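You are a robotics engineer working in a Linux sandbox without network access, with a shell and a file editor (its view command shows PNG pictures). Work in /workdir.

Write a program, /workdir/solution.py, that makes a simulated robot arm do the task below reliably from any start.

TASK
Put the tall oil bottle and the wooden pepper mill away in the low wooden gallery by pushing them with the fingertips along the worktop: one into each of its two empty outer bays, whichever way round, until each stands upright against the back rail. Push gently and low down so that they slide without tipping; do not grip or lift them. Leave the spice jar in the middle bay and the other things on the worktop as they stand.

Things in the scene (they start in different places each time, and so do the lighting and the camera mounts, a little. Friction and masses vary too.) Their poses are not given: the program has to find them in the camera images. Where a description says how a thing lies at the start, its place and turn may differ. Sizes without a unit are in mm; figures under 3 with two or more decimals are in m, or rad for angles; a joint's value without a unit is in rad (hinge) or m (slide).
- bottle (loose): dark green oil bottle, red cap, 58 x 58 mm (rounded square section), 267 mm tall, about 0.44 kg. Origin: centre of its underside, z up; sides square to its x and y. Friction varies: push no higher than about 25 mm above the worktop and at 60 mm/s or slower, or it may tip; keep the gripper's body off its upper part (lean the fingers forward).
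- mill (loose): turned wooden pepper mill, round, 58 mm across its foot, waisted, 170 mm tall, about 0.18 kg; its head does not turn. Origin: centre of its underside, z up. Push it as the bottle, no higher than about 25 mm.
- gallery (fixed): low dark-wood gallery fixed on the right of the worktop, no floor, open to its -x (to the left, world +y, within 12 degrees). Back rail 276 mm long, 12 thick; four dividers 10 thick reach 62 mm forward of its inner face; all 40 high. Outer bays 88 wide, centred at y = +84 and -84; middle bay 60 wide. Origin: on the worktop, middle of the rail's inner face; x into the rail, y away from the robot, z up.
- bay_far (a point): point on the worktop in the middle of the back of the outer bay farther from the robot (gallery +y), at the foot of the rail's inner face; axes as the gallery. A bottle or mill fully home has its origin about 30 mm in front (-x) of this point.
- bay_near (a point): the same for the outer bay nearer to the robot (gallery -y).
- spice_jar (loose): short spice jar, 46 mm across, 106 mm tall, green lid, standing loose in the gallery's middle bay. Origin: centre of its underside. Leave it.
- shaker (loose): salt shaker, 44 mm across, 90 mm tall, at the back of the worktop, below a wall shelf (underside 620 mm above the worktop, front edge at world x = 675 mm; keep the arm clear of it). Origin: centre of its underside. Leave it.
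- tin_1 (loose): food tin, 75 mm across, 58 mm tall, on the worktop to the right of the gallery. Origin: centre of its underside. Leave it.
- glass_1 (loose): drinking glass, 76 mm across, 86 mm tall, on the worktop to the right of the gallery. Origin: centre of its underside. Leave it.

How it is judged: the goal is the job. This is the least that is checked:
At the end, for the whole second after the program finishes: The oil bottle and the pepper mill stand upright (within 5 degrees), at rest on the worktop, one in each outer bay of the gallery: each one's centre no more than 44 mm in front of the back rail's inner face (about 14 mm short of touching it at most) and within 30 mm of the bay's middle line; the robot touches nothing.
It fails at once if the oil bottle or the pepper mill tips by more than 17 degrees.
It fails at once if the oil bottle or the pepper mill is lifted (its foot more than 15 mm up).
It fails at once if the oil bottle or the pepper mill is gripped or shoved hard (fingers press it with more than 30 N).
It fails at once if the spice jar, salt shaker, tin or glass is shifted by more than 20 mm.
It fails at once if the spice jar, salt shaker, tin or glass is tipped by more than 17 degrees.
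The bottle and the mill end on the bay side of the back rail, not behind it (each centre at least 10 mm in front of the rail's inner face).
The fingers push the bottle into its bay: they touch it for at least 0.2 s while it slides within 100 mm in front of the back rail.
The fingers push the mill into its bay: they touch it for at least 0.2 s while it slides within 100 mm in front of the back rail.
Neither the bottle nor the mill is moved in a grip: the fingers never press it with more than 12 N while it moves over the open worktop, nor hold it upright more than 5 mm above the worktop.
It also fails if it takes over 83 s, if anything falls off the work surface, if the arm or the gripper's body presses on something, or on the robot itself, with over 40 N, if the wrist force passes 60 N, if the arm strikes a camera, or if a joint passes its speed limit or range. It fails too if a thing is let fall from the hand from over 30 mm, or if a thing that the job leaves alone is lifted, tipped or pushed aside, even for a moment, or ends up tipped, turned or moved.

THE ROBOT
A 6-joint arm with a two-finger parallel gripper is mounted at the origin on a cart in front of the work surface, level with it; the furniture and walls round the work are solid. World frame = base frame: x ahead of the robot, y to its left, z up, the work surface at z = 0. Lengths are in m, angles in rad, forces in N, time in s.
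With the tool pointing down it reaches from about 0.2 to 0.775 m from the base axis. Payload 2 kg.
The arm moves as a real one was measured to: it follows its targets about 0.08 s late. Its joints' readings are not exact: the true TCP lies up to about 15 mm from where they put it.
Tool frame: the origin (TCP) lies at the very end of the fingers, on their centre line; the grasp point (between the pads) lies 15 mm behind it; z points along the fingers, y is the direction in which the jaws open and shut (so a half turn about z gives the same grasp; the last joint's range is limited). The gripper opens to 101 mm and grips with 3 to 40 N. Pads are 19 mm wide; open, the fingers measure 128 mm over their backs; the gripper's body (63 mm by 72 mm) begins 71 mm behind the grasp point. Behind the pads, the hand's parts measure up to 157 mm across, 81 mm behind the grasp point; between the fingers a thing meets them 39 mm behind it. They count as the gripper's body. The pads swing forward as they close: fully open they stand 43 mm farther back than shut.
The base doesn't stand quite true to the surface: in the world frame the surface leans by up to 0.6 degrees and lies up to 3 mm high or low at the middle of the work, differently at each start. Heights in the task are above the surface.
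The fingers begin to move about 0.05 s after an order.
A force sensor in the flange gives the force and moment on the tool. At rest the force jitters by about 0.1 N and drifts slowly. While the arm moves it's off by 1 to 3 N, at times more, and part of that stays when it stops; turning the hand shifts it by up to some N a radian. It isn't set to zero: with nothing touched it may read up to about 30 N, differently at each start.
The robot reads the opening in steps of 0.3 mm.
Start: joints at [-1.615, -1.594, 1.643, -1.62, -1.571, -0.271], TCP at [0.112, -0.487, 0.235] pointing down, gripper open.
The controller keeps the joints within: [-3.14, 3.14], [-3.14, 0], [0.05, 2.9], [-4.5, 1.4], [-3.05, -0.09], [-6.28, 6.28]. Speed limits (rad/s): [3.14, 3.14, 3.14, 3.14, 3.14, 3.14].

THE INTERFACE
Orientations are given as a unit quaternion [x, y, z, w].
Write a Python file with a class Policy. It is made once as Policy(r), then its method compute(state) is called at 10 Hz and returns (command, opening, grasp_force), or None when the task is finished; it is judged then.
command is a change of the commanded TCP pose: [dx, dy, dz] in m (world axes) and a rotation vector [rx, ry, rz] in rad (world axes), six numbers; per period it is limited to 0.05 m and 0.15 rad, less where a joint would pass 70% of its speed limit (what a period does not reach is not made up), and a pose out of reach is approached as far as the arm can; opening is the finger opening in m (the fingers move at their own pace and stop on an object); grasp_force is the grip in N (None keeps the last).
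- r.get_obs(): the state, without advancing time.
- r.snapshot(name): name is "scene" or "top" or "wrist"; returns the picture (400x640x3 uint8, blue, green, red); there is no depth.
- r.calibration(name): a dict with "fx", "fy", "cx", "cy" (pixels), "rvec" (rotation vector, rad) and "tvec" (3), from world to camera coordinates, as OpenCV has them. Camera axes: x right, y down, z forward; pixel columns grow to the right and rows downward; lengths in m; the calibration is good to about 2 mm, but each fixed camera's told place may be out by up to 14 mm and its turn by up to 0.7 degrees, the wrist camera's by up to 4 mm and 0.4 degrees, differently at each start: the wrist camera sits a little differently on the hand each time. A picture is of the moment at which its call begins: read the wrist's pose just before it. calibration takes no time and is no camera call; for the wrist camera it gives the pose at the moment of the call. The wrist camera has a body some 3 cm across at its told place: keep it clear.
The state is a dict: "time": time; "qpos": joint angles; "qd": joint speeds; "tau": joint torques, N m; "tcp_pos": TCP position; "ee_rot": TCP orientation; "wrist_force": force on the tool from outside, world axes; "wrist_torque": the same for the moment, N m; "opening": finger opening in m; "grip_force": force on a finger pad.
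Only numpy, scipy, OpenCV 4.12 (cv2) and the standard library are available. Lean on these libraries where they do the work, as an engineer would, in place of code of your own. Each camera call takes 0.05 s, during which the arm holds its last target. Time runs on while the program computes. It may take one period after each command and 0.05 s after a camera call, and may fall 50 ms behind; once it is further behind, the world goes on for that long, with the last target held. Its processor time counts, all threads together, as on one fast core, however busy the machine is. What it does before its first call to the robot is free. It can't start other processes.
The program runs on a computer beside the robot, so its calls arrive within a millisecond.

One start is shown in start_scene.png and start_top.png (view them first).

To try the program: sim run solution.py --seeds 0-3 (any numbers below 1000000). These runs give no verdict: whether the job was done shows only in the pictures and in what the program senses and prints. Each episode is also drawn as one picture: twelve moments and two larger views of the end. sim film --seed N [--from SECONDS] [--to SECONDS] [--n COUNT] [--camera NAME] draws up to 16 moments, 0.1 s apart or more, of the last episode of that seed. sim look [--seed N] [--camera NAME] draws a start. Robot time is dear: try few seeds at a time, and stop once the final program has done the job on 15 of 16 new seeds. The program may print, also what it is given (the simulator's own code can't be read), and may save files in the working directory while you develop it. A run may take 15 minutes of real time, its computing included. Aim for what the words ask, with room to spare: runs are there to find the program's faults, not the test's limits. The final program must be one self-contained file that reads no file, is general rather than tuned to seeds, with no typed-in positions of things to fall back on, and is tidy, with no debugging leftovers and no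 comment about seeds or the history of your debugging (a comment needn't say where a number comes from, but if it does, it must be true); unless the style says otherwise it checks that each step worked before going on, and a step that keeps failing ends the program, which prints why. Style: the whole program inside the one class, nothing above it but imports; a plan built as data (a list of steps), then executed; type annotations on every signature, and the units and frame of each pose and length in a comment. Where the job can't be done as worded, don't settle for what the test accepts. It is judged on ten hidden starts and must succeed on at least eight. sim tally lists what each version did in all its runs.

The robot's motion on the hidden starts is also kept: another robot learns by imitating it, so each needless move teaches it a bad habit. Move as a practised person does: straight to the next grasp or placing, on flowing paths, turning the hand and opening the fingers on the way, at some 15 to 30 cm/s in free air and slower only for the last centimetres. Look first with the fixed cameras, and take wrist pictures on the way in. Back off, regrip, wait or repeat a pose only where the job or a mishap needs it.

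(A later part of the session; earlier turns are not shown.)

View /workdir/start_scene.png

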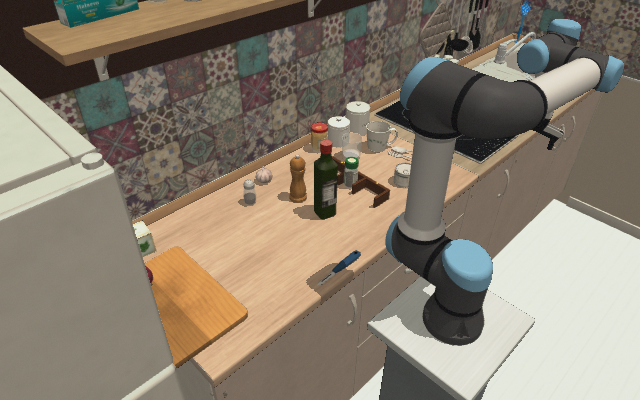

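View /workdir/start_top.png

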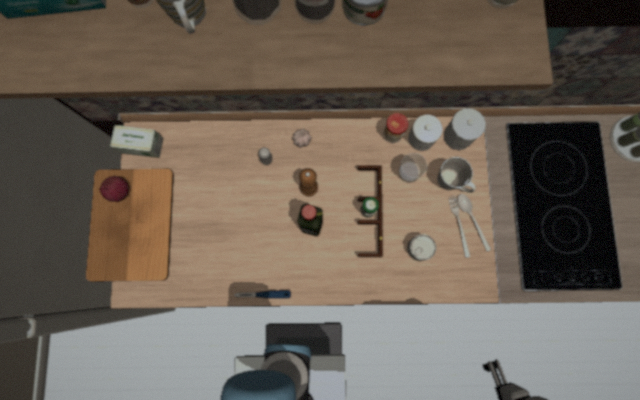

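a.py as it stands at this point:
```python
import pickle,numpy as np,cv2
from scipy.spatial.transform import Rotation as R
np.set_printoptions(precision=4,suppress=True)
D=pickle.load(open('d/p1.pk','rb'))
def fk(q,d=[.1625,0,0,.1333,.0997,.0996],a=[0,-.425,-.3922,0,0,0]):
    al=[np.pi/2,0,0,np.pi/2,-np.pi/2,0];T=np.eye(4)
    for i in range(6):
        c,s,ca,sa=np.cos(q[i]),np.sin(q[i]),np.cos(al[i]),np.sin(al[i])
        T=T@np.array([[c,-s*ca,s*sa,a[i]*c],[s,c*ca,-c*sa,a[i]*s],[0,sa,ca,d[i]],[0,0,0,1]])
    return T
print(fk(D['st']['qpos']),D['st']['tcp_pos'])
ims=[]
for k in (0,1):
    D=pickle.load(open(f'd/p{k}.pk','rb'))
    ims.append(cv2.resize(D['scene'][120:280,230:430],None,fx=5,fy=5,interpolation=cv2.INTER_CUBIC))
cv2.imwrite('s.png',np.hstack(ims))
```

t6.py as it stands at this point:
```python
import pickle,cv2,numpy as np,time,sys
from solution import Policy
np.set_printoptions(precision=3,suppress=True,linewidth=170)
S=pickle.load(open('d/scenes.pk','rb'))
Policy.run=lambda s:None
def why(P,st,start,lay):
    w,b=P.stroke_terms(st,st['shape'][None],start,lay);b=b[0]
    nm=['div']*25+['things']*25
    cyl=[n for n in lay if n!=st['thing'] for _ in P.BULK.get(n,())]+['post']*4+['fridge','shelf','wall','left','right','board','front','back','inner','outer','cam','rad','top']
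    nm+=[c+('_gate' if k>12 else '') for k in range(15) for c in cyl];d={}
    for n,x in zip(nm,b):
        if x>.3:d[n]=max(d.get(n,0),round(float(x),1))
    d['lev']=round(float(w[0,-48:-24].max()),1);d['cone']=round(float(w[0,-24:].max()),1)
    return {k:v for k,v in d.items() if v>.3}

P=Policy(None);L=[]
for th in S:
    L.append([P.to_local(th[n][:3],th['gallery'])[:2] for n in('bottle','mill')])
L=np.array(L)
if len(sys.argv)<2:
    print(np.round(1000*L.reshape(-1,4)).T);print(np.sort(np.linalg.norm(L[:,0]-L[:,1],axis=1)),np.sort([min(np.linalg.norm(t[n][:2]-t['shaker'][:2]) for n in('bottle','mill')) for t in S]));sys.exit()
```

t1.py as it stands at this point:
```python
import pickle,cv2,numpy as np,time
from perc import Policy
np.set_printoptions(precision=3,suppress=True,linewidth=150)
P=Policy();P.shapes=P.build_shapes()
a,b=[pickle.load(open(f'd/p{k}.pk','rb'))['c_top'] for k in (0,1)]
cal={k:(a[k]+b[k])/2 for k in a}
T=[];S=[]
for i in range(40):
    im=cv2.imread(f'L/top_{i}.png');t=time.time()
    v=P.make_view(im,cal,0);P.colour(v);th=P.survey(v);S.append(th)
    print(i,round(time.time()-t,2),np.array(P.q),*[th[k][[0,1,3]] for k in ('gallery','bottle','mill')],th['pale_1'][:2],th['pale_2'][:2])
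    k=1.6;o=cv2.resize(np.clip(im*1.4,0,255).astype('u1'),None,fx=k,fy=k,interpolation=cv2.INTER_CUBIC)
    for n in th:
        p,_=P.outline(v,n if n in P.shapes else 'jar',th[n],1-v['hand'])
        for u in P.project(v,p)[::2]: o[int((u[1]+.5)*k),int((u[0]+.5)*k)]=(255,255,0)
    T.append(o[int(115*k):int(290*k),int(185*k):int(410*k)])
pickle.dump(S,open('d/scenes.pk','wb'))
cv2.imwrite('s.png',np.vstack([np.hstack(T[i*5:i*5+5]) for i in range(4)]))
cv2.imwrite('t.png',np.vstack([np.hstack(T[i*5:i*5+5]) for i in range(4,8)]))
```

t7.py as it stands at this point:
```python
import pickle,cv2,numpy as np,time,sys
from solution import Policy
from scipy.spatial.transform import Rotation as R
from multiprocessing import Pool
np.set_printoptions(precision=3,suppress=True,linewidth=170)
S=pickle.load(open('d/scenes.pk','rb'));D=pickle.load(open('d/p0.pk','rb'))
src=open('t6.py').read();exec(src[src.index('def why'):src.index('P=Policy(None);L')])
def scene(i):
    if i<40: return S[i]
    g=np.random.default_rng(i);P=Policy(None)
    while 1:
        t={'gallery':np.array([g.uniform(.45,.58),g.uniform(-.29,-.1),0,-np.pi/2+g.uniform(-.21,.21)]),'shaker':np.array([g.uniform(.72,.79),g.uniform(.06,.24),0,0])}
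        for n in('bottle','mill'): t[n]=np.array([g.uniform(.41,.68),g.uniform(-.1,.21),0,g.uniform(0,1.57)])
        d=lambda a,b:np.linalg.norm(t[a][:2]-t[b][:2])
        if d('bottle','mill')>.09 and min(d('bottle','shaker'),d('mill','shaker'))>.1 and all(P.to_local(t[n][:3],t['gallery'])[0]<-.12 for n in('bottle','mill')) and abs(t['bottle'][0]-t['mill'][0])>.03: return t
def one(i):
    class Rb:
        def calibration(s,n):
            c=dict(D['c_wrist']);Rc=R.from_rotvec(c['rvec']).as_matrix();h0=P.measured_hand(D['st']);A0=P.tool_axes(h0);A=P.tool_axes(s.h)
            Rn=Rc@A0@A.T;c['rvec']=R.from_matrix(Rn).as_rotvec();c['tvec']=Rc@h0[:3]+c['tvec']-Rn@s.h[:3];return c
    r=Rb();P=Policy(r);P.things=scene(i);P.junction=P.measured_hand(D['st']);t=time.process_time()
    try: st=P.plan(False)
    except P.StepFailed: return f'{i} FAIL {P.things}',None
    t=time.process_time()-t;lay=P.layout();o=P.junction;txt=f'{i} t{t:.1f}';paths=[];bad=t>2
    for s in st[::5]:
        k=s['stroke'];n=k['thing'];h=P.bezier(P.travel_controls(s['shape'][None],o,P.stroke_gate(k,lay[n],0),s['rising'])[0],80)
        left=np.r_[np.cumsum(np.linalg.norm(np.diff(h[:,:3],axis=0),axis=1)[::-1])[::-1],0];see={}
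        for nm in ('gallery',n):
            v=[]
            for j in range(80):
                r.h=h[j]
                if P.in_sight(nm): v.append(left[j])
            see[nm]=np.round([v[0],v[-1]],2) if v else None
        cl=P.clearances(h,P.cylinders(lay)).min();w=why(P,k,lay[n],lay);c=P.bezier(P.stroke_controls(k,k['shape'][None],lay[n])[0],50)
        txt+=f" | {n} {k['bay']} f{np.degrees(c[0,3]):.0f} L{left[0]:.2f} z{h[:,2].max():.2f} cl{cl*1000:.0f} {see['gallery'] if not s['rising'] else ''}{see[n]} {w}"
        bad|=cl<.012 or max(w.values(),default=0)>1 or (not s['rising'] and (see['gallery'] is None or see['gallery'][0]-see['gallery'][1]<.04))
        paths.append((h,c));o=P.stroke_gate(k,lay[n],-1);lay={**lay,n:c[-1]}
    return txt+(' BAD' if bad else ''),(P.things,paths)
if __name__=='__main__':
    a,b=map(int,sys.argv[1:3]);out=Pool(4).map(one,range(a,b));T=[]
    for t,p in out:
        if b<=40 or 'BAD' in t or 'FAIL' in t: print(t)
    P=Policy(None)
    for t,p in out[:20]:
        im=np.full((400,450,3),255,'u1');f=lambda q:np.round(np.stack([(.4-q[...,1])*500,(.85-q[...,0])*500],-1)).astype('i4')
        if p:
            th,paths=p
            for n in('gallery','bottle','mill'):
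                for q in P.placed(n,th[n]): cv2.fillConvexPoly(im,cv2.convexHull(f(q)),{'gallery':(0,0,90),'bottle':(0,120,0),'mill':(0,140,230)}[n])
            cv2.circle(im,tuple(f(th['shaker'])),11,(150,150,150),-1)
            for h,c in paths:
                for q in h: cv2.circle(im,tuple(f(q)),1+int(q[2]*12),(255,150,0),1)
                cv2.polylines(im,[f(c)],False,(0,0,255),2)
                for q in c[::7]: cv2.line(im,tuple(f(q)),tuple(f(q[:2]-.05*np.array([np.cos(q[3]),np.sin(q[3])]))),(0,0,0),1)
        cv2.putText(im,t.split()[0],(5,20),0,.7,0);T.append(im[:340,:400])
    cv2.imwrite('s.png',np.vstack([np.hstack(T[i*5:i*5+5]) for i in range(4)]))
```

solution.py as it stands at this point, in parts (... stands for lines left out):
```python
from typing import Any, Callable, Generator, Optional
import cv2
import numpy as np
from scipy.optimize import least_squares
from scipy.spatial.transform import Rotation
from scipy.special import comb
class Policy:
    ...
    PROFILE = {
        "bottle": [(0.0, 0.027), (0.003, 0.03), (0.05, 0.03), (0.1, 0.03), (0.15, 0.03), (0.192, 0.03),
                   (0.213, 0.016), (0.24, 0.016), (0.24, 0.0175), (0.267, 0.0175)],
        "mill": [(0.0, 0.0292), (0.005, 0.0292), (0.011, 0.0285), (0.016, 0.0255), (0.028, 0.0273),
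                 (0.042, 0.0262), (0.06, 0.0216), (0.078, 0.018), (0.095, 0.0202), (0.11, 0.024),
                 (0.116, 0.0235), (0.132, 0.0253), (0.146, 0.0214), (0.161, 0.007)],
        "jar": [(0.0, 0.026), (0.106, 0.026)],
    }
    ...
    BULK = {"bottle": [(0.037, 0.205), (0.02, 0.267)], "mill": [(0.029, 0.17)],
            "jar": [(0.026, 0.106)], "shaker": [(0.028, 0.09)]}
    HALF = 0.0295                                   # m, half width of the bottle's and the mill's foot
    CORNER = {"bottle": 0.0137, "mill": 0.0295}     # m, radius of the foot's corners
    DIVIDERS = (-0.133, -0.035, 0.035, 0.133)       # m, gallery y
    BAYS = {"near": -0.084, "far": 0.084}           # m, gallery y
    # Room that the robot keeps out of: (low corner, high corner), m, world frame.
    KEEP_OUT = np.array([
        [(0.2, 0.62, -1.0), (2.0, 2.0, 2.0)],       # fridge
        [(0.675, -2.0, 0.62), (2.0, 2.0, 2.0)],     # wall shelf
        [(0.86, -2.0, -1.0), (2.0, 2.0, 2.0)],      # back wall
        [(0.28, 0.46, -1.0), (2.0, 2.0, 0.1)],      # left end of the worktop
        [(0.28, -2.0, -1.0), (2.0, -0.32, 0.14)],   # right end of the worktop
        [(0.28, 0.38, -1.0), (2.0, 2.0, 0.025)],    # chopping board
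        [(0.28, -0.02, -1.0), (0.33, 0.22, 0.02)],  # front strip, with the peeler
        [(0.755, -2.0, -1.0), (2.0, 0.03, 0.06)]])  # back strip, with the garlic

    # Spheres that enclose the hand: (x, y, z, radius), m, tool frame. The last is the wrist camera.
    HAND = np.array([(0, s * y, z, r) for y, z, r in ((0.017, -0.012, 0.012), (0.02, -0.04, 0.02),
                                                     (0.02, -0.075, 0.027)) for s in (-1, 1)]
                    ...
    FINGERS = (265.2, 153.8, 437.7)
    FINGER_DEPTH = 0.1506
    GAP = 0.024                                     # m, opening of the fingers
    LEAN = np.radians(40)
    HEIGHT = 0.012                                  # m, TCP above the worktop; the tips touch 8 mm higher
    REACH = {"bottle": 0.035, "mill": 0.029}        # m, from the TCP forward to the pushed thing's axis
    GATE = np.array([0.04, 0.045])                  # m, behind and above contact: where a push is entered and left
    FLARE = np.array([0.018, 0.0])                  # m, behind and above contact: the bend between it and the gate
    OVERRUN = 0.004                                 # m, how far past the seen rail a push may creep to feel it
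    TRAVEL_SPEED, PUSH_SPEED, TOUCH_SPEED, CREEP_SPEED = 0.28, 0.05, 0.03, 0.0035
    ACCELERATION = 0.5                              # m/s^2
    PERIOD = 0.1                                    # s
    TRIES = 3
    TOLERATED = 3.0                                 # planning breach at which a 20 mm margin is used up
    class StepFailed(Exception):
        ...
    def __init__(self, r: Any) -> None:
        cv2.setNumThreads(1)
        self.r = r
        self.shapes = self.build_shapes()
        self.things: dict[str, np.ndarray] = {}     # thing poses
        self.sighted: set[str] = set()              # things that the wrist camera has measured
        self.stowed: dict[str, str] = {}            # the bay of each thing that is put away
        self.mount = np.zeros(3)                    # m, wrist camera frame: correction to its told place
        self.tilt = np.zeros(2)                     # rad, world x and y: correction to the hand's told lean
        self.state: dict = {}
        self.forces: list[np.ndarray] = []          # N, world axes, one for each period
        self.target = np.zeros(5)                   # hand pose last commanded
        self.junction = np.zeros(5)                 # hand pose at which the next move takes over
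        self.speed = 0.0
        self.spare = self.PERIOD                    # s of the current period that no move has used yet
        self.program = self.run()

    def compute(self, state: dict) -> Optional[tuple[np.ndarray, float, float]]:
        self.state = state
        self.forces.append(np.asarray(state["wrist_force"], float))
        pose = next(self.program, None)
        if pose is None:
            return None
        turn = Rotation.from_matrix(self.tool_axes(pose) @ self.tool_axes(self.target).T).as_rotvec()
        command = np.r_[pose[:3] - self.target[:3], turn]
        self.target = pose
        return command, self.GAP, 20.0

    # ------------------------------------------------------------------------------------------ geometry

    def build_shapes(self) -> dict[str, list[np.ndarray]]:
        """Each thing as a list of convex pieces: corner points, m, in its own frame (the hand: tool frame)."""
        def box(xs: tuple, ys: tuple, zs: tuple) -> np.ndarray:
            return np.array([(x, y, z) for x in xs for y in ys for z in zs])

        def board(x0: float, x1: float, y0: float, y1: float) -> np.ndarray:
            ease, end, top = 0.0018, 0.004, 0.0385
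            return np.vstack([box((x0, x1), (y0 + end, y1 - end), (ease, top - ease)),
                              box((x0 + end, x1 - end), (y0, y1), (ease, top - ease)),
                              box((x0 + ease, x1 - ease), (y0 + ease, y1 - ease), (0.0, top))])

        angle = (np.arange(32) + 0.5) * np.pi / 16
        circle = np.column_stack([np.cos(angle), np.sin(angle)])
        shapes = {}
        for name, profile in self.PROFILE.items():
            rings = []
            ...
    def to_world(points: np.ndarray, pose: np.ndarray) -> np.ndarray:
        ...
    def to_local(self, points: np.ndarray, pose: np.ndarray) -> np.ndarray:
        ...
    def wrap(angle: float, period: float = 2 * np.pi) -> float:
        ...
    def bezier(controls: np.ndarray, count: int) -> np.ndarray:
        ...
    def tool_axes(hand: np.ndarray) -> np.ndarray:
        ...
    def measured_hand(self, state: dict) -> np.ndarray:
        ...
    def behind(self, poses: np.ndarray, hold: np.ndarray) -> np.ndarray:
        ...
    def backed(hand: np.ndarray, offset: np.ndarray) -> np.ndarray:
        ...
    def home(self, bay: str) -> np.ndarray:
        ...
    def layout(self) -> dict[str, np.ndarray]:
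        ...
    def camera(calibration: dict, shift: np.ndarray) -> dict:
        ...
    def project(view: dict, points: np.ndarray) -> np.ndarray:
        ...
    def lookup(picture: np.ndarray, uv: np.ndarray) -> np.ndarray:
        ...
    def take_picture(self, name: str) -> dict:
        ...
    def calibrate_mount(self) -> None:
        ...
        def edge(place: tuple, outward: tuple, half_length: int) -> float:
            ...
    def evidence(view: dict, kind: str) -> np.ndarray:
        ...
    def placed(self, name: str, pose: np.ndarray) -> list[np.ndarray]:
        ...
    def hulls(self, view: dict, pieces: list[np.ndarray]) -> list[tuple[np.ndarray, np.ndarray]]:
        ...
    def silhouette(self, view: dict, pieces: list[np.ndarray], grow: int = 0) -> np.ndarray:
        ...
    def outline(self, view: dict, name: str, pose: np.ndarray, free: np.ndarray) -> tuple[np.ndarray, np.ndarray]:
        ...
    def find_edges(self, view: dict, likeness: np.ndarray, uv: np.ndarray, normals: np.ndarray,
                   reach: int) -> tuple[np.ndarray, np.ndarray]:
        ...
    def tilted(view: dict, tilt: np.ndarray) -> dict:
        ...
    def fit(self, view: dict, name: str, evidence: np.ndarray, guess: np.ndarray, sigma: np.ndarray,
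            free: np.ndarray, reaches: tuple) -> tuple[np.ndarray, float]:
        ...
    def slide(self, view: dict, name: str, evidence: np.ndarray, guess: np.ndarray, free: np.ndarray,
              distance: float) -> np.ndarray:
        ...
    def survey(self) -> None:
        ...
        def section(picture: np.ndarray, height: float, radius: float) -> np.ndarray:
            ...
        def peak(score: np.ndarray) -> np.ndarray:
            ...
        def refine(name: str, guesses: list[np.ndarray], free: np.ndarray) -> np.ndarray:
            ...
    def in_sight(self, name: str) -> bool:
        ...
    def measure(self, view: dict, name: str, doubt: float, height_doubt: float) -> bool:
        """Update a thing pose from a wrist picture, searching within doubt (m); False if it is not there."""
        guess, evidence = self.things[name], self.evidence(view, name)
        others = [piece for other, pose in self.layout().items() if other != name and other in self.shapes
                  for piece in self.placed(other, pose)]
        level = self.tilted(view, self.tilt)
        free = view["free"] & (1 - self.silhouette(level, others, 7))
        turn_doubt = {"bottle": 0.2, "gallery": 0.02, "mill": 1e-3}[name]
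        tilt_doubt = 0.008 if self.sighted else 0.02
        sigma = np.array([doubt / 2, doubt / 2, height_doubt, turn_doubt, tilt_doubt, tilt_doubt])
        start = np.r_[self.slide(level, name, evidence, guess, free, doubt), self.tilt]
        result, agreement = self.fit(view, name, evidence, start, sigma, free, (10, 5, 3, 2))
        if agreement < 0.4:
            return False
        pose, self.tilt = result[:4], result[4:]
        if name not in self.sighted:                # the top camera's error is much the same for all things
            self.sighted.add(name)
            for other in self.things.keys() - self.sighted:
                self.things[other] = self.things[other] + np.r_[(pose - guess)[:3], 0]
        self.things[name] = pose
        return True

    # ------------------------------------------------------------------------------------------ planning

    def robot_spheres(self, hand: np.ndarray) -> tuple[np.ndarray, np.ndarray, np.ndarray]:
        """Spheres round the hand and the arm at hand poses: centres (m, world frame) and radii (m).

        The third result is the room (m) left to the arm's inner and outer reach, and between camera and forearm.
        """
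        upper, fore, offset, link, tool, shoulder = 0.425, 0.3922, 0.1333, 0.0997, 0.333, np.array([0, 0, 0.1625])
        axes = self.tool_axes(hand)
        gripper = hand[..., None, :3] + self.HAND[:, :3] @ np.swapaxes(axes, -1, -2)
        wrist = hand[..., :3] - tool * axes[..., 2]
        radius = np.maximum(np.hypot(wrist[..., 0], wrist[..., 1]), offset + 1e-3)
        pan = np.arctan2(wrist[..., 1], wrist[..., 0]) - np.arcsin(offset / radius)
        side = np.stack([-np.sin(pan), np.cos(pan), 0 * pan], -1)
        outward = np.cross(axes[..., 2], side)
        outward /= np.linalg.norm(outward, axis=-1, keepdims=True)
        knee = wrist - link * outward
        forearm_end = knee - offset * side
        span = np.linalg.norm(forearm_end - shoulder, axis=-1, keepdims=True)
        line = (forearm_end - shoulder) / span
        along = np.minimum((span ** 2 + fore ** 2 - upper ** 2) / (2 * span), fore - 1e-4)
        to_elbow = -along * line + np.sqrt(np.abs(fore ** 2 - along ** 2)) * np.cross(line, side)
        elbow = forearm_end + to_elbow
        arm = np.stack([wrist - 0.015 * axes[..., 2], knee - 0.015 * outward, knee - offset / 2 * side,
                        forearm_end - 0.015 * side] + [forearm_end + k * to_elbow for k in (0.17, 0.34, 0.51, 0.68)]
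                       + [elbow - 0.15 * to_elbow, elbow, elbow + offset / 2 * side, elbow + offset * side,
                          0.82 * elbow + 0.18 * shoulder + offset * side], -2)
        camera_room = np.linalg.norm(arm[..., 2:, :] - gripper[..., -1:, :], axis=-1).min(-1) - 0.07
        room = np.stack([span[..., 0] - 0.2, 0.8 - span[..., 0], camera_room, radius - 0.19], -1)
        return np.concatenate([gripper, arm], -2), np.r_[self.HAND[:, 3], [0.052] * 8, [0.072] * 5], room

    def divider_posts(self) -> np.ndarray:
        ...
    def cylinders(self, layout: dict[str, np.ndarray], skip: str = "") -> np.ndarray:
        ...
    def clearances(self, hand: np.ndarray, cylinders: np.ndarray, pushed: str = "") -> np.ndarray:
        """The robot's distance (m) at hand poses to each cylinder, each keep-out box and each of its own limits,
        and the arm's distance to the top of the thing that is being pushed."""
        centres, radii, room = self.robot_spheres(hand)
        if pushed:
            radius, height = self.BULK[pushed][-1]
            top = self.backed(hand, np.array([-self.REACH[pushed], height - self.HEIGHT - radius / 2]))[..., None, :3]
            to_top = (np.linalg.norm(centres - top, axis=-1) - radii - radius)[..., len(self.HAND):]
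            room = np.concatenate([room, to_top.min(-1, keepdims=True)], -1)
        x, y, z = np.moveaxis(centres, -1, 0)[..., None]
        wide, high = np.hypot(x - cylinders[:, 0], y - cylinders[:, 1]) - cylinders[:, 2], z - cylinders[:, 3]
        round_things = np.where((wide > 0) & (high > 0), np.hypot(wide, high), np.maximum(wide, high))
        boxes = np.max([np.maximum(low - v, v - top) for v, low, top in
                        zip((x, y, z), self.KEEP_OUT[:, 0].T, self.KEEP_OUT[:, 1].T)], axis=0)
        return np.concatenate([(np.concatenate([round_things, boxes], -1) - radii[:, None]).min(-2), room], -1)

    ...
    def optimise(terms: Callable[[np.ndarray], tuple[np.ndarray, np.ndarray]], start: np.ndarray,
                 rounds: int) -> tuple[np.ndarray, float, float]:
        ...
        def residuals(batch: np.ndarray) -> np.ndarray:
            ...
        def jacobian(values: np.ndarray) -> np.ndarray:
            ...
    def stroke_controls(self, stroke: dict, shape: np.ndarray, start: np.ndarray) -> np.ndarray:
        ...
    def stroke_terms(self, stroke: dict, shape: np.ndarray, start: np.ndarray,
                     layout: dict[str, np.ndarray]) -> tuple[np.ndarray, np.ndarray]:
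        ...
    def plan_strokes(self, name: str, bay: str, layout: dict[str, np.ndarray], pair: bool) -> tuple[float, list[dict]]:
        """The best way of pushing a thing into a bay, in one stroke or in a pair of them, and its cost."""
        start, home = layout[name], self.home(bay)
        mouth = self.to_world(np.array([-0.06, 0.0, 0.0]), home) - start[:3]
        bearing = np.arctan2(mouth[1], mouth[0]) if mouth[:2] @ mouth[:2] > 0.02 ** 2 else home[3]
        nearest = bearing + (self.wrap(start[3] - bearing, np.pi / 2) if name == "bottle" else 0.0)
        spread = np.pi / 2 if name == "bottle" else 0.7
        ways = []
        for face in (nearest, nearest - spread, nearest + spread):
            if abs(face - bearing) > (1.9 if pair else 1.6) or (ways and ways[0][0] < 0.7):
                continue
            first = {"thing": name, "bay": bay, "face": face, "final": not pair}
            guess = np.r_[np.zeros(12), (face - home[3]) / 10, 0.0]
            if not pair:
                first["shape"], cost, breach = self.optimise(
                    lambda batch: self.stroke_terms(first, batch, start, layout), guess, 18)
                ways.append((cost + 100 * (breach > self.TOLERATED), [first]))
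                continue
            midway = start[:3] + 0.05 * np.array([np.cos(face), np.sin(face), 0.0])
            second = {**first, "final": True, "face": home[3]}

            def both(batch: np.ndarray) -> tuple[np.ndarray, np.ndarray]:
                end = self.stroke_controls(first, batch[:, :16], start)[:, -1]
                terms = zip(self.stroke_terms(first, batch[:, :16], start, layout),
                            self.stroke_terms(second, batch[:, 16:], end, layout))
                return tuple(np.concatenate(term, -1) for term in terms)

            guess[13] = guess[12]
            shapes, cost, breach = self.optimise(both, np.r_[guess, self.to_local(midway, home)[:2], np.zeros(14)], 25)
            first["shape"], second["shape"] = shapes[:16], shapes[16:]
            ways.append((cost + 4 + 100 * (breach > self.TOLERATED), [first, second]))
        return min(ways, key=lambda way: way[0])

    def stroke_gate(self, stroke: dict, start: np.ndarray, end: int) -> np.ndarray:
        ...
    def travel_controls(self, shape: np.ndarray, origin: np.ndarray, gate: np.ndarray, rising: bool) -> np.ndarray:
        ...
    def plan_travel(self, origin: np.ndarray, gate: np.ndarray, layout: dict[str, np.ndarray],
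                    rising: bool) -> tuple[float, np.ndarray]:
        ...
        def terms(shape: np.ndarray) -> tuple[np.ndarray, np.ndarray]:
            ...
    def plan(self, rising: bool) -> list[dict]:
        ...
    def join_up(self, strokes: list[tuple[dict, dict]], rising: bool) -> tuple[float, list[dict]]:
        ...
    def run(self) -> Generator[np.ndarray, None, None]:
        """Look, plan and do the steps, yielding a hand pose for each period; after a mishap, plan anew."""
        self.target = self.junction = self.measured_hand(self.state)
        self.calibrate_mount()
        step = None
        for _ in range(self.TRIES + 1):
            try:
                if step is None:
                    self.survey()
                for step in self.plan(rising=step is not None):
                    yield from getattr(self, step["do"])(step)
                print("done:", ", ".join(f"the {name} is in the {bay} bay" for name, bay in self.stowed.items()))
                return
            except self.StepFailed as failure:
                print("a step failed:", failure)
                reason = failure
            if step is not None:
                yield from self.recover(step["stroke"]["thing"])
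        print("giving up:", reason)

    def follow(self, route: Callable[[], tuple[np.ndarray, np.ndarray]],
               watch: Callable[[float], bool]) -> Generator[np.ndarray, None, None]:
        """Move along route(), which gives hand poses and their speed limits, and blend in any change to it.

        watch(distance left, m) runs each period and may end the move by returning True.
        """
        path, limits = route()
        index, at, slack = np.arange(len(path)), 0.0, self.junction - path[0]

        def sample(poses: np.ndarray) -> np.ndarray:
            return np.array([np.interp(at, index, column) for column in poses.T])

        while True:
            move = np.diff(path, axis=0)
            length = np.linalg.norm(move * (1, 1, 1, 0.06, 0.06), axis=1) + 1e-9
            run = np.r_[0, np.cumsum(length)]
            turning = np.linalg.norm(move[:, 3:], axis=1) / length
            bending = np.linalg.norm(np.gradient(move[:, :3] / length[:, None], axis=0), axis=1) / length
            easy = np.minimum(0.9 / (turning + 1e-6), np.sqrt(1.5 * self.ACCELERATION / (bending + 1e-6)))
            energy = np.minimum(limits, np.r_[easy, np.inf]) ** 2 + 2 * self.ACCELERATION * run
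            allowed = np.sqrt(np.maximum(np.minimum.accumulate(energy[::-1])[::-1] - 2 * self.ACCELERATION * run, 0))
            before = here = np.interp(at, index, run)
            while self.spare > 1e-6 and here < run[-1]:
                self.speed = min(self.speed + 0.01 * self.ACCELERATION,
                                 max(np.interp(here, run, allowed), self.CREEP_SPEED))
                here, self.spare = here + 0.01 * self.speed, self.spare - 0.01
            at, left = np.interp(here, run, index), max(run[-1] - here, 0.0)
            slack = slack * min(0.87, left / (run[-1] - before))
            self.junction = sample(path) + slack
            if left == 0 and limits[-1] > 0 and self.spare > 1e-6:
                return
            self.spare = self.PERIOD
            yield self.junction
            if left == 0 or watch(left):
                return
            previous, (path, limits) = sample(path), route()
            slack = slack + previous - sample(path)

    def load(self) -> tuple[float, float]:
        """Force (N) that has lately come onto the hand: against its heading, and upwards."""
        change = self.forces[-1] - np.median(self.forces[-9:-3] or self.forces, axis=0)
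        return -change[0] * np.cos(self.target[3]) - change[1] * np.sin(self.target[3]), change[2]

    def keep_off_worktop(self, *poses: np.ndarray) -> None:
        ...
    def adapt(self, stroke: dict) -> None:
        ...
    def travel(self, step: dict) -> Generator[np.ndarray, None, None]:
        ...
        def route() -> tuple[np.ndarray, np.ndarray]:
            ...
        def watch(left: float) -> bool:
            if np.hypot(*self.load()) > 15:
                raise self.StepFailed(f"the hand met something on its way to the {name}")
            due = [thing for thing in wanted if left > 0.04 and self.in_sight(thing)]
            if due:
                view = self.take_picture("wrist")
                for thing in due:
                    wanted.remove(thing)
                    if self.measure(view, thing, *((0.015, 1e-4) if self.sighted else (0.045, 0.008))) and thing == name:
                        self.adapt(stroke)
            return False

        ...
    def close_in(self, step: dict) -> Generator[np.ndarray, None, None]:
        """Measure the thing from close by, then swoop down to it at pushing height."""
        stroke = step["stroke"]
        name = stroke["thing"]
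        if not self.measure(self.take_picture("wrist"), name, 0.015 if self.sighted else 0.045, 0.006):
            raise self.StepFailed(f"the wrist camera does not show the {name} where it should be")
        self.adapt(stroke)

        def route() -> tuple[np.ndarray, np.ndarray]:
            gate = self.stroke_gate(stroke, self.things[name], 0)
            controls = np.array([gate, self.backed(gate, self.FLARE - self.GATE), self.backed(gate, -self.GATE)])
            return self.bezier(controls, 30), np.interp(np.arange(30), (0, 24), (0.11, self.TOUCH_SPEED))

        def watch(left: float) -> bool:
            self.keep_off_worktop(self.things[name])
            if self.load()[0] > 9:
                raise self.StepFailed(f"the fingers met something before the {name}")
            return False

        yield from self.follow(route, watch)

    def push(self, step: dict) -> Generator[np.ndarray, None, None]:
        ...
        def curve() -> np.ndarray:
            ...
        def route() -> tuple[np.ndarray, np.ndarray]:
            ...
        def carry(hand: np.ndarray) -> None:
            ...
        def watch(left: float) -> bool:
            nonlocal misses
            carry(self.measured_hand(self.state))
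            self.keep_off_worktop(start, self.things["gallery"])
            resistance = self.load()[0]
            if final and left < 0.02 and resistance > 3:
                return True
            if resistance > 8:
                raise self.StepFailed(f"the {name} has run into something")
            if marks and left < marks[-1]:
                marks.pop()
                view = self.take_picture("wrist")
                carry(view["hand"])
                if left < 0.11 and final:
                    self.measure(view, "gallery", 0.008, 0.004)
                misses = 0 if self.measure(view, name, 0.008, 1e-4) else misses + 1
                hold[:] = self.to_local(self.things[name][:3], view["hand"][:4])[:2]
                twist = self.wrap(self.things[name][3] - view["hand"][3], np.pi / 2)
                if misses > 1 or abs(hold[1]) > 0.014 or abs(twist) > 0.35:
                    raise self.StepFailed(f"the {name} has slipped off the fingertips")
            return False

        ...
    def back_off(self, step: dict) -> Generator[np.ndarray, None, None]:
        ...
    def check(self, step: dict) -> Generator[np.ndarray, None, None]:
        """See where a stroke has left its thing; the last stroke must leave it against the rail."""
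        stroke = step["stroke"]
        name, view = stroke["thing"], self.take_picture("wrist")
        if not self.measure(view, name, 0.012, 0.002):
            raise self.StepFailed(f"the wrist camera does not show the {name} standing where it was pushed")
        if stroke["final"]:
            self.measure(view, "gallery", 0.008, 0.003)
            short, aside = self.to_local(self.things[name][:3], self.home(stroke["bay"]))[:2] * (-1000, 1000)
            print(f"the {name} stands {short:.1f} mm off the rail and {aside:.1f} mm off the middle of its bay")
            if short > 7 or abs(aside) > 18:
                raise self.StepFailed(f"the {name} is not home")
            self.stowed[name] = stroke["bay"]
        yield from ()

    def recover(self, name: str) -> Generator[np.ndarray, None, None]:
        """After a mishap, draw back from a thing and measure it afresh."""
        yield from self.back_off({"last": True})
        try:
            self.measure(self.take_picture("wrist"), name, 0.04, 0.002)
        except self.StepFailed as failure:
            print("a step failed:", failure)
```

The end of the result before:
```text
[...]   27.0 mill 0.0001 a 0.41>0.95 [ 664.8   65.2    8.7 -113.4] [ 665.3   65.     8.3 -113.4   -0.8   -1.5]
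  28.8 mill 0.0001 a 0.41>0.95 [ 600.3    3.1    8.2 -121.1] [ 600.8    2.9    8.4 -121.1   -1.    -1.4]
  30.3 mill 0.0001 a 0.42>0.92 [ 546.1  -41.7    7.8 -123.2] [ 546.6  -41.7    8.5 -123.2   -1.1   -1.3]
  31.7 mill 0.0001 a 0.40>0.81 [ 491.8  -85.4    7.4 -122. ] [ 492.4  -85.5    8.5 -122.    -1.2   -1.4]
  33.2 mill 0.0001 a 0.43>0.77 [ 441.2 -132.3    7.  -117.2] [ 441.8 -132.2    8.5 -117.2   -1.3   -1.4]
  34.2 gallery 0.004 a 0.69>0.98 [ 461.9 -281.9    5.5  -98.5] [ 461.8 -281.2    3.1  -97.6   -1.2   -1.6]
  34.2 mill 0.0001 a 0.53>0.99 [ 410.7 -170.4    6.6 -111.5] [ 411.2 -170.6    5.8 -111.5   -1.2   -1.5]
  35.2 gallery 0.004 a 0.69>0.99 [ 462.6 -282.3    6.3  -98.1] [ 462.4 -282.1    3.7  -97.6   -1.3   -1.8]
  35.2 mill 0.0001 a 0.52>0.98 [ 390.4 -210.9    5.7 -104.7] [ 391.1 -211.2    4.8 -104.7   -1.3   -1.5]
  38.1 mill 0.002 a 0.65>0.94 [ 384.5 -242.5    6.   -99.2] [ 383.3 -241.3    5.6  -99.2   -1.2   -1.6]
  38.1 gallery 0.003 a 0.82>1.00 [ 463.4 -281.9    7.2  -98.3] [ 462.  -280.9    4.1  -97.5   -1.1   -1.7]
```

```bash
cd /workdir; python3 - <<'E'
s=open('solution.py').read()
def rep(a,b):
    global s
    assert a in s,a
    s=s.replace(a,b)
def between(a,b,new):
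    global s
    i=s.index(a);j=s.index(b,i) if b else len(s);s=s[:i]+new+s[j:]
between('        tilt_doubt = 0.008','        pose, self.tilt = result','''        tilt_doubt = 0.02 if doubt > 0.01 else 0.008
        sigma = np.array([doubt / 2, doubt / 2, height_doubt, turn_doubt, tilt_doubt, tilt_doubt])
        result, agreement = guess, 0.0
        for turn in (0.0, 0.25, -0.25, 0.52, -0.52) if name == "bottle" and doubt > 0.01 else (0.0,):
            start = np.r_[self.slide(level, name, evidence, guess + (0, 0, 0, turn), free, doubt), self.tilt]
            result, agreement = max((result, agreement), self.fit(view, name, evidence, start, sigma, free,
                                                                  (10, 5, 3, 2)), key=lambda found: found[1])
            if agreement > 0.8:
                break
        if agreement < 0.5:
            return False
''')
rep('''        """Update a thing pose from a wrist picture, searching within doubt (m); False if it is not there."""
        guess, evidence = self.things[name], self.evidence(view, name)
''','''        """Update a thing pose from a wrist picture; False if the thing is not there.

        doubt and height_doubt (m) say how far off the pose may be, along the worktop and upwards.
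        """
        if not self.sighted:
            doubt, height_doubt = 0.045, 0.008
        guess, evidence = self.things[name], self.evidence(view, name)
''')
rep("*((0.015, 1e-4) if self.sighted else (0.045, 0.008))) and thing","0.015, 0.003) and thing")
rep("name, 0.015 if self.sighted else 0.045, 0.006)","name, 0.02, 0.005)")
rep("        [(0.28, -2.0, -1.0), (2.0, -0.32, 0.14)],   # right end of the worktop\n","")
rep('''        boxes = np.max([np.maximum(low - v, v - top) for v, low, top in
                        zip((x, y, z), self.KEEP_OUT[:, 0].T, self.KEEP_OUT[:, 1].T)], axis=0)
''','''        past_gallery = [(0.28, -2.0, -1.0), (2.0, self.things["gallery"][1] - 0.04, 0.12)]     # tin, glass and jars
        lows, tops = np.transpose([past_gallery, *self.KEEP_OUT], (1, 2, 0))
        boxes = np.max([np.maximum(low - v, v - top) for v, low, top in zip((x, y, z), lows, tops)], axis=0)
''')
rep('''        room = np.stack([span[..., 0] - 0.2, 0.8 - span[..., 0], camera_room, radius - 0.19], -1)
''','''        near = np.concatenate([arm[..., :2, :], gripper[..., -5:, :]], -2) - (shoulder + offset * side)[..., None, :]
        bone = (elbow - shoulder)[..., None, :]
        near -= bone * np.clip((near * bone).sum(-1, keepdims=True) / upper ** 2, 0, 1)
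        room = np.stack([span[..., 0] - 0.2, 0.8 - span[..., 0], radius - 0.19, camera_room,
                         np.linalg.norm(near, axis=-1).min(-1) - 0.105], -1)
''')
rep('''The third result is the room (m) left to the arm's inner and outer reach, and between camera and forearm.''','''The third result is the room (m) left to the limits of the arm's reach, between the camera and the
        forearm, and between the wrist and the upper arm.''')
rep('''        mouth = self.to_world(np.array([-0.06, 0.0, 0.0]), home) - start[:3]
        bearing = np.arctan2(mouth[1], mouth[0]) if mouth[:2] @ mouth[:2] > 0.02 ** 2 else home[3]
''','''        to_go, aside, _ = -self.to_local(start[:3], home)
        bearing = home[3] + np.arctan2(aside, max(to_go - 0.06, 0.03))      # towards the mouth of the bay
''')
between("    def compute(","    # -----",'''    def compute(self, state: dict) -> Optional[tuple[np.ndarray, float, float]]:
        self.state = state
        self.forces.append(np.asarray(state["wrist_force"], float))
        self.note_shortfall()
        pose = next(self.program, None)
        if pose is None:
            return None
        last = self.targets[-1]
        turn = Rotation.from_matrix(self.tool_axes(pose) @ self.tool_axes(last).T).as_rotvec()
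        self.targets.append(pose)
        return np.r_[pose[:3] - last[:3], turn], self.GAP, 20.0

    def note_shortfall(self) -> None:
        """If the controller has cut a command short, correct the record so that the next command makes it up."""
        hand = self.measured_hand(self.state)
        self.targets = self.targets or [hand, hand]
        move = self.targets[-1] - self.targets[-2]
        error = hand - (self.targets[-1] - self.LAG * move)
        error[3] = self.wrap(error[3])
        metric = (1, 1, 1, 0.2, 0.2)                # m per rad for the angles
        if np.linalg.norm(error * metric) > 0.003 + 0.25 * np.linalg.norm(move * metric):
            self.targets[-1] = self.targets[-1] + error

''')
rep("        self.target = np.zeros(5)                   # hand pose last commanded\n","        self.targets: list[np.ndarray] = []         # hand poses commanded, one for each period\n")
rep("    TRIES = 3\n","    LAG = 0.75                                      # share of a period's move that the arm has still to make\n    TRIES = 4\n")
rep('''        return -change[0] * np.cos(self.target[3]) - change[1] * np.sin(self.target[3]), change[2]''','''        heading = self.junction[3]
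        return -change[0] * np.cos(heading) - change[1] * np.sin(heading), change[2]''')
between("        self.target = self.junction = self.measured","    def follow(",'''        self.junction = self.targets[-1]
        self.calibrate_mount()
        step, reason = None, ""
        for _ in range(self.TRIES):
            moved, step = len(self.targets) > 2, None
            try:
                if not moved:
                    self.survey()
                for step in self.plan(rising=moved):
                    yield from getattr(self, step["do"])(step)
                print("done:", ", ".join(f"the {name} is in the {bay} bay" for name, bay in self.stowed.items()))
                return
            except self.StepFailed as failure:
                reason = str(failure)
                print("a step failed:", reason)
            if step is not None:
                yield from self.recover(step)
        print("giving up:", reason)

''')
rep("step, reason = None, \"\"\n","reason = \"\"\n")
between("    def recover(",None,'''    def recover(self, step: dict) -> Generator[np.ndarray, None, None]:
        """After a failed step, get the fingers clear and measure the step's thing afresh."""
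        self.speed = 0.0
        if step["do"] == "travel":
            path = np.linspace(self.junction, self.targets[-4:][0], 10)
            yield from self.follow(lambda: (path, np.r_[np.full(9, 0.1), 0.0]), lambda left: False)
            return
        if step["do"] != "check":
            yield from self.back_off({"last": True})
        try:
            self.measure(self.take_picture("wrist"), step["stroke"]["thing"], 0.04, 0.002)
        except self.StepFailed as failure:
            print("a step failed:", failure)
''')
rep("left < 0.02 and resistance > 3","left < 0.012 and resistance > 3")
rep("if short > 7 or","if short > 4 or")
rep('''            short, aside = self.to_local(self.things[name][:3], self.home(stroke["bay"]))[:2] * (-1000, 1000)
            print(f"the {name} stands {short:.1f} mm off the rail and {aside:.1f} mm off the middle of its bay")
            if short > 4 or abs(aside) > 18:
                raise self.StepFailed(f"the {name} is not home")
''','''            pose, home = self.things[name], self.home(stroke["bay"])
            ahead, aside, _ = self.to_local(pose[:3], home)
            twist = abs(self.wrap(pose[3] - home[3], np.pi / 2))
            gap = -ahead - (self.HALF - self.CORNER[name]) * (np.cos(twist) + np.sin(twist) - 1)
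            place = f"{1000 * gap:.1f} mm off the rail and {1000 * aside:.1f} mm off the middle of its bay"
            if gap > 0.004 or abs(aside) > 0.018:
                raise self.StepFailed(f"the {name} is {place}")
            print(f"the {name} is home: {place}")
''')
open('solution.py','w').write(s)
s=open('wrap.txt').read()
rep("s.target.copy()","s.targets[-1].copy()")
rep("    def compute(","    def note_shortfall(s):\n        a=s.targets[-1] if s.targets else None;Base.note_shortfall(s)\n        if a is not None and a is not s.targets[-1]: print('SHORT',s.state['time'],(s.targets[-1]-a)*1000)\n    def compute(")
rep("s.last=Base.fit(s,view,name,ev,guess,sigma,free,reaches);s.free=free;return s.last","o=Base.fit(s,view,name,ev,guess,sigma,free,reaches);s.free=free\n        if getattr(s,'last',None) is None or o[1]>s.last[1]: s.last=o\n        return o")
rep("g=s.things[name].copy();","s.last=None;g=s.things[name].copy();")
open('wrap.txt','w').write(s)
s=open('t6.py').read()
rep("['fridge','shelf','wall','left','right','board','front','back','inner','outer','cam','rad','top']","['right','fridge','shelf','wall','left','board','front','back','inner','outer','rad','cam','upper','top']")
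open('t6.py','w').write(s)
E
cat > t8.py <<'E'
import pickle,cv2,numpy as np,time,sys
from solution import Policy
from scipy.spatial.transform import Rotation as R
np.set_printoptions(precision=3,suppress=True,linewidth=170)
D=[pickle.load(open(f'd/p{k}.pk','rb')) for k in (0,1,37)];S=pickle.load(open('d/scenes.pk','rb'))
class Rb:
    def get_obs(s): return D[0]['st']
    def calibration(s,n): return s.c
    def snapshot(s,n): return s.im
r=Rb();P=Policy(r);r.c=D[2]['c_top'];r.im=D[2]['top'];P.survey();print(P.things)
g=np.random.default_rng(0);A=[]
for i in range(40):
  for k in range(3):
    r.c=dict(D[k]['c_top']);r.im=cv2.imread(f'L/top_{i}.png');P=Policy(r);f=P.fit;q={}
    def fit(*a):
        o=f(*a);q[a[1]]=max(q.get(a[1],0),o[1]);return o
    P.fit=fit
    try:P.survey()
    except P.StepFailed as e: print(i,k,e);continue
    A.append(list(q.values()))
    d=[P.things[n][:2]-P.things['gallery'][:2]-S[i][n][:2]+S[i]['gallery'][:2] for n in ('bottle','mill','shaker')]
    if np.abs(d).max()>.015: print(i,k,d)
print(np.min(A,0),np.mean(A,0))
E
OMP_NUM_THREADS=1 python3 t8.py; sed -i 's/bad=t>2/bad=t>4/; s/default=0)>1 /default=0)>1.5 /' t7.py;  OMP_NUM_THREADS=1 python3 t7.py 0 240 | cut -c1-300
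```

```text
{'gallery': array([ 0.46 , -0.303, -0.   , -1.616]), 'bottle': array([0.512, 0.075, 0.   , 0.729]), 'mill': array([ 0.409,  0.082,  0.   , -0.051]), 'shaker': array([0.744, 0.132, 0.   , 0.   ])}
0 0 [array([ 0.002, -0.001]), array([-0.007, -0.022]), array([ 0.002, -0.004])]
0 1 [array([-0.002,  0.001]), array([-0.016, -0.018]), array([0.001, 0.006])]
0 2 [array([-0.005,  0.006]), array([-0.025, -0.016]), array([-0.01 ,  0.012])]
1 0 [array([ 0.005, -0.002]), array([-0.01 , -0.018]), array([ 0.002, -0.004])]
1 1 [array([-0.004,  0.002]), array([-0.017, -0.012]), array([-0.002,  0.004])]
1 2 [array([-0.012,  0.004]), array([-0.024, -0.004]), array([-0.013,  0.01 ])]
2 1 [array([-0.001,  0.002]), array([-0.01 , -0.019]), array([0.002, 0.003])]
3 2 [array([-0.017,  0.012]), array([-0.007,  0.003]), array([-0.018,  0.016])]
4 0 [array([ 0.004, -0.002]), array([-0.018, -0.013]), array([ 0.002, -0.004])]
4 1 [array([-0.005,  0.002]), array([-0.024, -0.01 ]), array([0.001, 0.003])]
5 0 [array([ 0.002, -0.002]), array([-0.003, -0.023]), array([ 0.   , -0.004])]
5 1 [array([-0.003,  0.002]), array([-0.012, -0.019]), array([0.002, 0.007])]
5 2 [array([-0.008,  0.005]), array([-0.02 , -0.018]), array([-0.012,  0.011])]
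6 2 [array([-0.017,  0.008]), array([-0.008,  0.   ]), array([-0.017,  0.012])]
7 0 [array([ 0.003, -0.001]), array([-0.019, -0.018]), array([ 0.001, -0.003])]
7 1 [array([-0.003,  0.001]), array([-0.024, -0.013]), array([-0.001,  0.006])]
7 2 [array([-0.007,  0.002]), array([-0.031, -0.01 ]), array([-0.015,  0.008])]
8 0 [array([ 0.005, -0.002]), array([ 0.002, -0.018]), array([ 0.002, -0.005])]
8 2 [array([-0.011,  0.009]), array([-0.016,  0.002]), array([-0.015,  0.013])]
11 2 [array([-0.017,  0.006]), array([-0.014,  0.007]), array([-0.014,  0.017])]
12 0 [array([ 0.002, -0.002]), array([-0.017, -0.015]), array([ 0.002, -0.008])]
12 1 [array([-0.002,  0.002]), array([-0.021, -0.008]), array([0.002, 0.005])]
12 2 [array([-0.009,  0.007]), array([-0.028,  0.003]), array([-0.011,  0.014])]
13 2 [array([-0.016, -0.003]), array([-0.011,  0.003]), array([-0.017,  0.008])]
15 2 [array([-0.016,  0.001]), array([-0.012,  0.003]), array([-0.015,  0.008])]
16 1 [array([-0.004,  0.001]), array([-0.026, -0.009]), array([-0.001,  0.004])]
17 2 [array([-0.01 ,  0.001]), array([-0.018, -0.003]), array([-0.011,  0.013])]
18 0 [array([ 0.005, -0.002]), array([-0.011, -0.015]), array([ 0.002, -0.004])]
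18 1 [array([-0.003,  0.002]), array([-0.016, -0.008]), array([-0.002,  0.004])]
18 2 [array([-0.014,  0.004]), array([-0.027, -0.004]), array([-0.016,  0.01 ])]
22 0 [array([ 0.002, -0.001]), array([-0.023, -0.009]), array([-0.003, -0.004])]
22 1 [array([-0.003,  0.001]), array([-0.024, -0.006]), array([-0.   ,  0.006])]
22 2 [array([-0.006,  0.003]), array([-0.025, -0.001]), array([-0.01 ,  0.008])]
23 0 [array([ 0.003, -0.003]), array([-0.016, -0.016]), array([ 0.001, -0.004])]
23 1 [array([-0.002,  0.004]), array([-0.021, -0.01 ]), array([-0.001,  0.004])]
23 2 [array([-0.011,  0.005]), array([-0.03 , -0.004]), array([-0.014,  0.01 ])]
25 2 [array([-0.014,  0.008]), array([-0.015,  0.003]), array([-0.015,  0.016])]
26 2 [array([-0.014,  0.   ]), array([-0.015,  0.006]), array([-0.012,  0.015])]
27 0 [array([ 0.002, -0.002]), array([-0.018, -0.013]), array([ 0.001, -0.004])]
27 1 [array([-0.002,  0.003]), array([-0.023, -0.009]), array([0.001, 0.007])]
27 2 [array([-0.012,  0.004]), array([-0.015,  0.005]), array([-0.015,  0.013])]
28 0 [array([ 0.005, -0.002]), array([-0.018, -0.009]), array([ 0.001, -0.003])]
28 1 [array([-0.005,  0.004]), array([-0.021, -0.006]), array([0.002, 0.006])]
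28 2 [array([-0.012,  0.003]), array([-0.022, -0.   ]), array([-0.01 ,  0.011])]
29 0 [array([ 0.003, -0.001]), array([-0.014, -0.019]), array([ 0.001, -0.003])]
29 1 [array([-0.003,  0.001]), array([-0.019, -0.015]), array([-0.001,  0.003])]
29 2 [array([-0.009,  0.001]), array([-0.025, -0.012]), array([-0.007,  0.007])]
31 0 [array([ 0.002, -0.004]), array([-0.019, -0.014]), array([ 0.001, -0.004])]
31 1 [array([-0.003,  0.007]), array([-0.023, -0.009]), array([0.002, 0.004])]
31 2 [array([-0.012,  0.009]), array([-0.031, -0.004]), array([-0.012,  0.01 ])]
32 1 [array([-0.   ,  0.006]), array([-0.02 , -0.019]), array([-0.001,  0.007])]
32 2 [array([-0.012,  0.012]), array([-0.013,  0.006]), array([-0.011,  0.016])]
33 0 [array([ 0.004, -0.002]), array([-0.019, -0.015]), array([ 0.001, -0.004])]
33 1 [array([-0.005,  0.001]), array([-0.023, -0.01 ]), array([-0.001,  0.004])]
33 2 [array([-0.011,  0.002]), array([-0.027, -0.004]), array([-0.012,  0.008])]
34 2 [array([-0.01,  0.01]), array([-0.016, -0.   ]), array([-0.011,  0.012])]
35 2 [array([-0.014,  0.008]), array([-0.013,  0.004]), array([-0.019,  0.014])]
39 0 [array([ 0.002, -0.002]), array([ 0.001, -0.023]), array([-0.002, -0.005])]
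39 1 [array([-0.003,  0.003]), array([-0.007, -0.021]), array([-0.001,  0.007])]
39 2 [array([-0.012,  0.009]), array([-0.013, -0.001]), array([-0.013,  0.016])]
[0.62  0.69  0.411] [0.897 0.927 0.738]
0 t0.4 | bottle far f-27 L0.68 z0.23 cl35 None[0.22 0.  ] {} | mill near f-97 L0.46 z0.10 cl28 [0.05 0.  ] {} BAD
9 t4.1 | mill near f-99 L0.86 z0.28 cl35 [0.49 0.2 ][0.1 0. ] {} | bottle far f-73 L0.23 z0.09 cl23 [0.06 0.  ] {} | bottle far f-59 L0.06 z0.08 cl35 None {} BAD
24 t7.2 | mill near f-101 L0.85 z0.27 cl35 [0.28 0.04][0.1 0. ] {} | bottle far f-38 L0.24 z0.09 cl35 [0.09 0.  ] {'div': 0.6, 'things': 1.7, 'shaker': 1.1, 'lev': 2.1} BAD
41 t0.6 | mill near f-81 L0.77 z0.29 cl32 [0.41 0.15][0.14 0.  ] {} | bottle far f-111 L0.30 z0.10 cl19 [0.06 0.  ] {'back': 2.1, 'top_gate': 0.4} BAD
42 t1.0 | mill near f-86 L0.82 z0.27 cl33 [0.47 0.2 ][0.12 0.  ] {} | bottle far f-109 L0.62 z0.19 cl3 [0.07 0.  ] {'top': 0.5, 'outer_gate': 2.5, 'top_gate': 1.4} BAD
52 FAIL {'gallery': array([ 0.53 , -0.181,  0.   , -1.563]), 'shaker': array([0.72 , 0.159, 0.   , 0.   ]), 'bottle': array([0.671, 0.023, 0.   , 0.025]), 'mill': array([0.476, 0.193, 0.   , 1.407])}
93 t10.0 | bottle near f-165 L0.81 z0.24 cl1 [0.16 0.09][0.16 0.  ] {'mill': 2.9, 'mill_gate': 2.7} | bottle near f-81 L0.28 z0.17 cl27 [0.06 0.  ] {} | mill far f-105 L0.39 z0.10 cl27 [0.07 0.  ] {} BAD
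99 FAIL {'gallery': array([ 0.482, -0.231,  0.   , -1.617]), 'shaker': array([0.739, 0.123, 0.   , 0.   ]), 'bottle': array([0.663, 0.017, 0.   , 1.216]), 'mill': array([ 0.421, -0.007,  0.   ,  1.103])}
100 FAIL {'gallery': array([ 0.487, -0.17 ,  0.   , -1.537]), 'shaker': array([0.762, 0.156, 0.   , 0.   ]), 'bottle': array([0.679, 0.056, 0.   , 1.211]), 'mill': array([0.543, 0.209, 0.   , 1.536])}
102 t3.3 | bottle far f-39 L0.83 z0.23 cl35 [0.46 0.34][0.09 0.  ] {} | mill near f-262 L0.52 z0.23 cl-5 [0.09 0.  ] {'right': 1.6, 'back': 1.0, 'right_gate': 2.8} BAD
104 t6.9 | bottle near f-198 L0.74 z0.23 cl15 [0.24 0.24][0.23 0.  ] {'wall_gate': 0.7} | bottle near f-110 L0.36 z0.20 cl21 [0.13 0.  ] {} | mill far f-78 L0.28 z0.09 cl30 [0.06 0.  ] {} BAD
106 t7.4 | mill far f23 L0.55 z0.23 cl30 [0.12 0.11][0.23 0.  ] {} | mill far f-92 L0.42 z0.24 cl28 [0.09 0.  ] {} | bottle near f-73 L0.42 z0.08 cl27 [0.07 0.  ] {} BAD
109 FAIL {'gallery': array([ 0.518, -0.164,  0.   , -1.694]), 'shaker': array([0.773, 0.204, 0.   , 0.   ]), 'bottle': array([ 0.669, -0.058,  0.   ,  0.701]), 'mill': array([0.583, 0.069, 0.   , 0.172])}
122 t6.3 | bottle near f-200 L0.70 z0.23 cl16 [0.22 0.22][0.21 0.  ] {'wall_gate': 0.6} | bottle near f-103 L0.28 z0.16 cl30 [0.06 0.  ] {} | mill far f-88 L0.33 z0.08 cl23 [0.06 0.  ] {} BAD
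141 t6.5 | mill near f-95 L0.91 z0.31 cl36 [0.67 0.34][0.09 0.  ] {} | bottle far f-29 L0.33 z0.08 cl35 [0.14 0.  ] {} | bottle far f-104 L0.20 z0.12 cl12 [0.2 0. ] {'div': 0.4, 'shaker': 2.1, 'top': 0.5, 'post': 0.4, 'shaker_gate': 1.2, 'top_gate': 0.4, 'lev': 1.3, 'cone': 0.7} BAD
150 t1.5 | bottle near f-155 L0.88 z0.25 cl9 [0.5  0.23][0.42 0.  ] {'top': 0.4, 'wall_gate': 1.7} | mill far f-72 L0.43 z0.10 cl29 [0.05 0.  ] {} BAD
160 FAIL {'gallery': array([ 0.471, -0.24 ,  0.   , -1.568]), 'shaker': array([0.749, 0.103, 0.   , 0.   ]), 'bottle': array([ 0.676, -0.063,  0.   ,  0.659]), 'mill': array([0.463, 0.072, 0.   , 1.352])}
180 t1.9 | bottle near f-93 L0.79 z0.23 cl33 [0.33 0.1 ][0.08 0.  ] {'div': 1.0, 'top': 0.5, 'mill': 1.8, 'lev': 1.0, 'cone': 0.6} | mill far f-94 L0.26 z0.09 cl18 [0.09 0.  ] {'div': 0.5, 'shaker': 0.9, 'lev': 0.5} BAD
186 t9.9 | mill near f-112 L1.10 z0.38 cl32 [0.75 0.34][0.06 0.  ] {} | bottle far f-44 L0.25 z0.08 cl35 [0.14 0.  ] {'wall': 0.7, 'lev': 4.0, 'cone': 4.7} | bottle far f-54 L0.16 z0.09 cl32 [0.07 0.02] {'lev': 0.6} BAD
193 t0.6 | mill near f-91 L0.86 z0.28 cl34 [0.55 0.28][0.14 0.  ] {} | bottle far f-113 L0.33 z0.10 cl22 [0.07 0.  ] {'back': 1.9, 'top_gate': 0.5} BAD
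195 t1.5 | bottle near f-212 L0.65 z0.23 cl35 None[0.16 0.  ] {'things': 0.8, 'mill': 1.7, 'front': 0.8, 'lev': 1.3} | mill far f-97 L0.46 z0.08 cl28 [0.09 0.  ] {} BAD
210 t2.4 | bottle far f-49 L0.73 z0.23 cl35 [0.24 0.15][0.09 0.  ] {'div': 1.3, 'mill': 0.6, 'jar': 0.4, 'post': 1.9, 'mill_gate': 0.6, 'lev': 0.8} | mill near f-119 L0.47 z0.23 cl16 [0.13 0.  ] {} BAD
225 t4.2 | mill near f-106 L1.09 z0.40 cl31 [0.74 0.32][0.1 0. ] {} | bottle far f-24 L0.27 z0.08 cl35 [0.13 0.  ] {} | bottle far f-109 L0.18 z0.09 cl12 [0.14 0.  ] {'shaker': 2.5, 'back': 1.1, 'top': 0.5, 'shaker_gate': 1.2, 'top_gate': 0.5} BAD
235 t0.8 | mill far f-99 L1.01 z0.37 cl33 [0.55 0.24][0.14 0.  ] {'bottle': 0.5, 'post': 1.6} | bottle near f-129 L0.26 z0.09 cl30 [0.06 0.  ] {'top': 0.5} BAD
```

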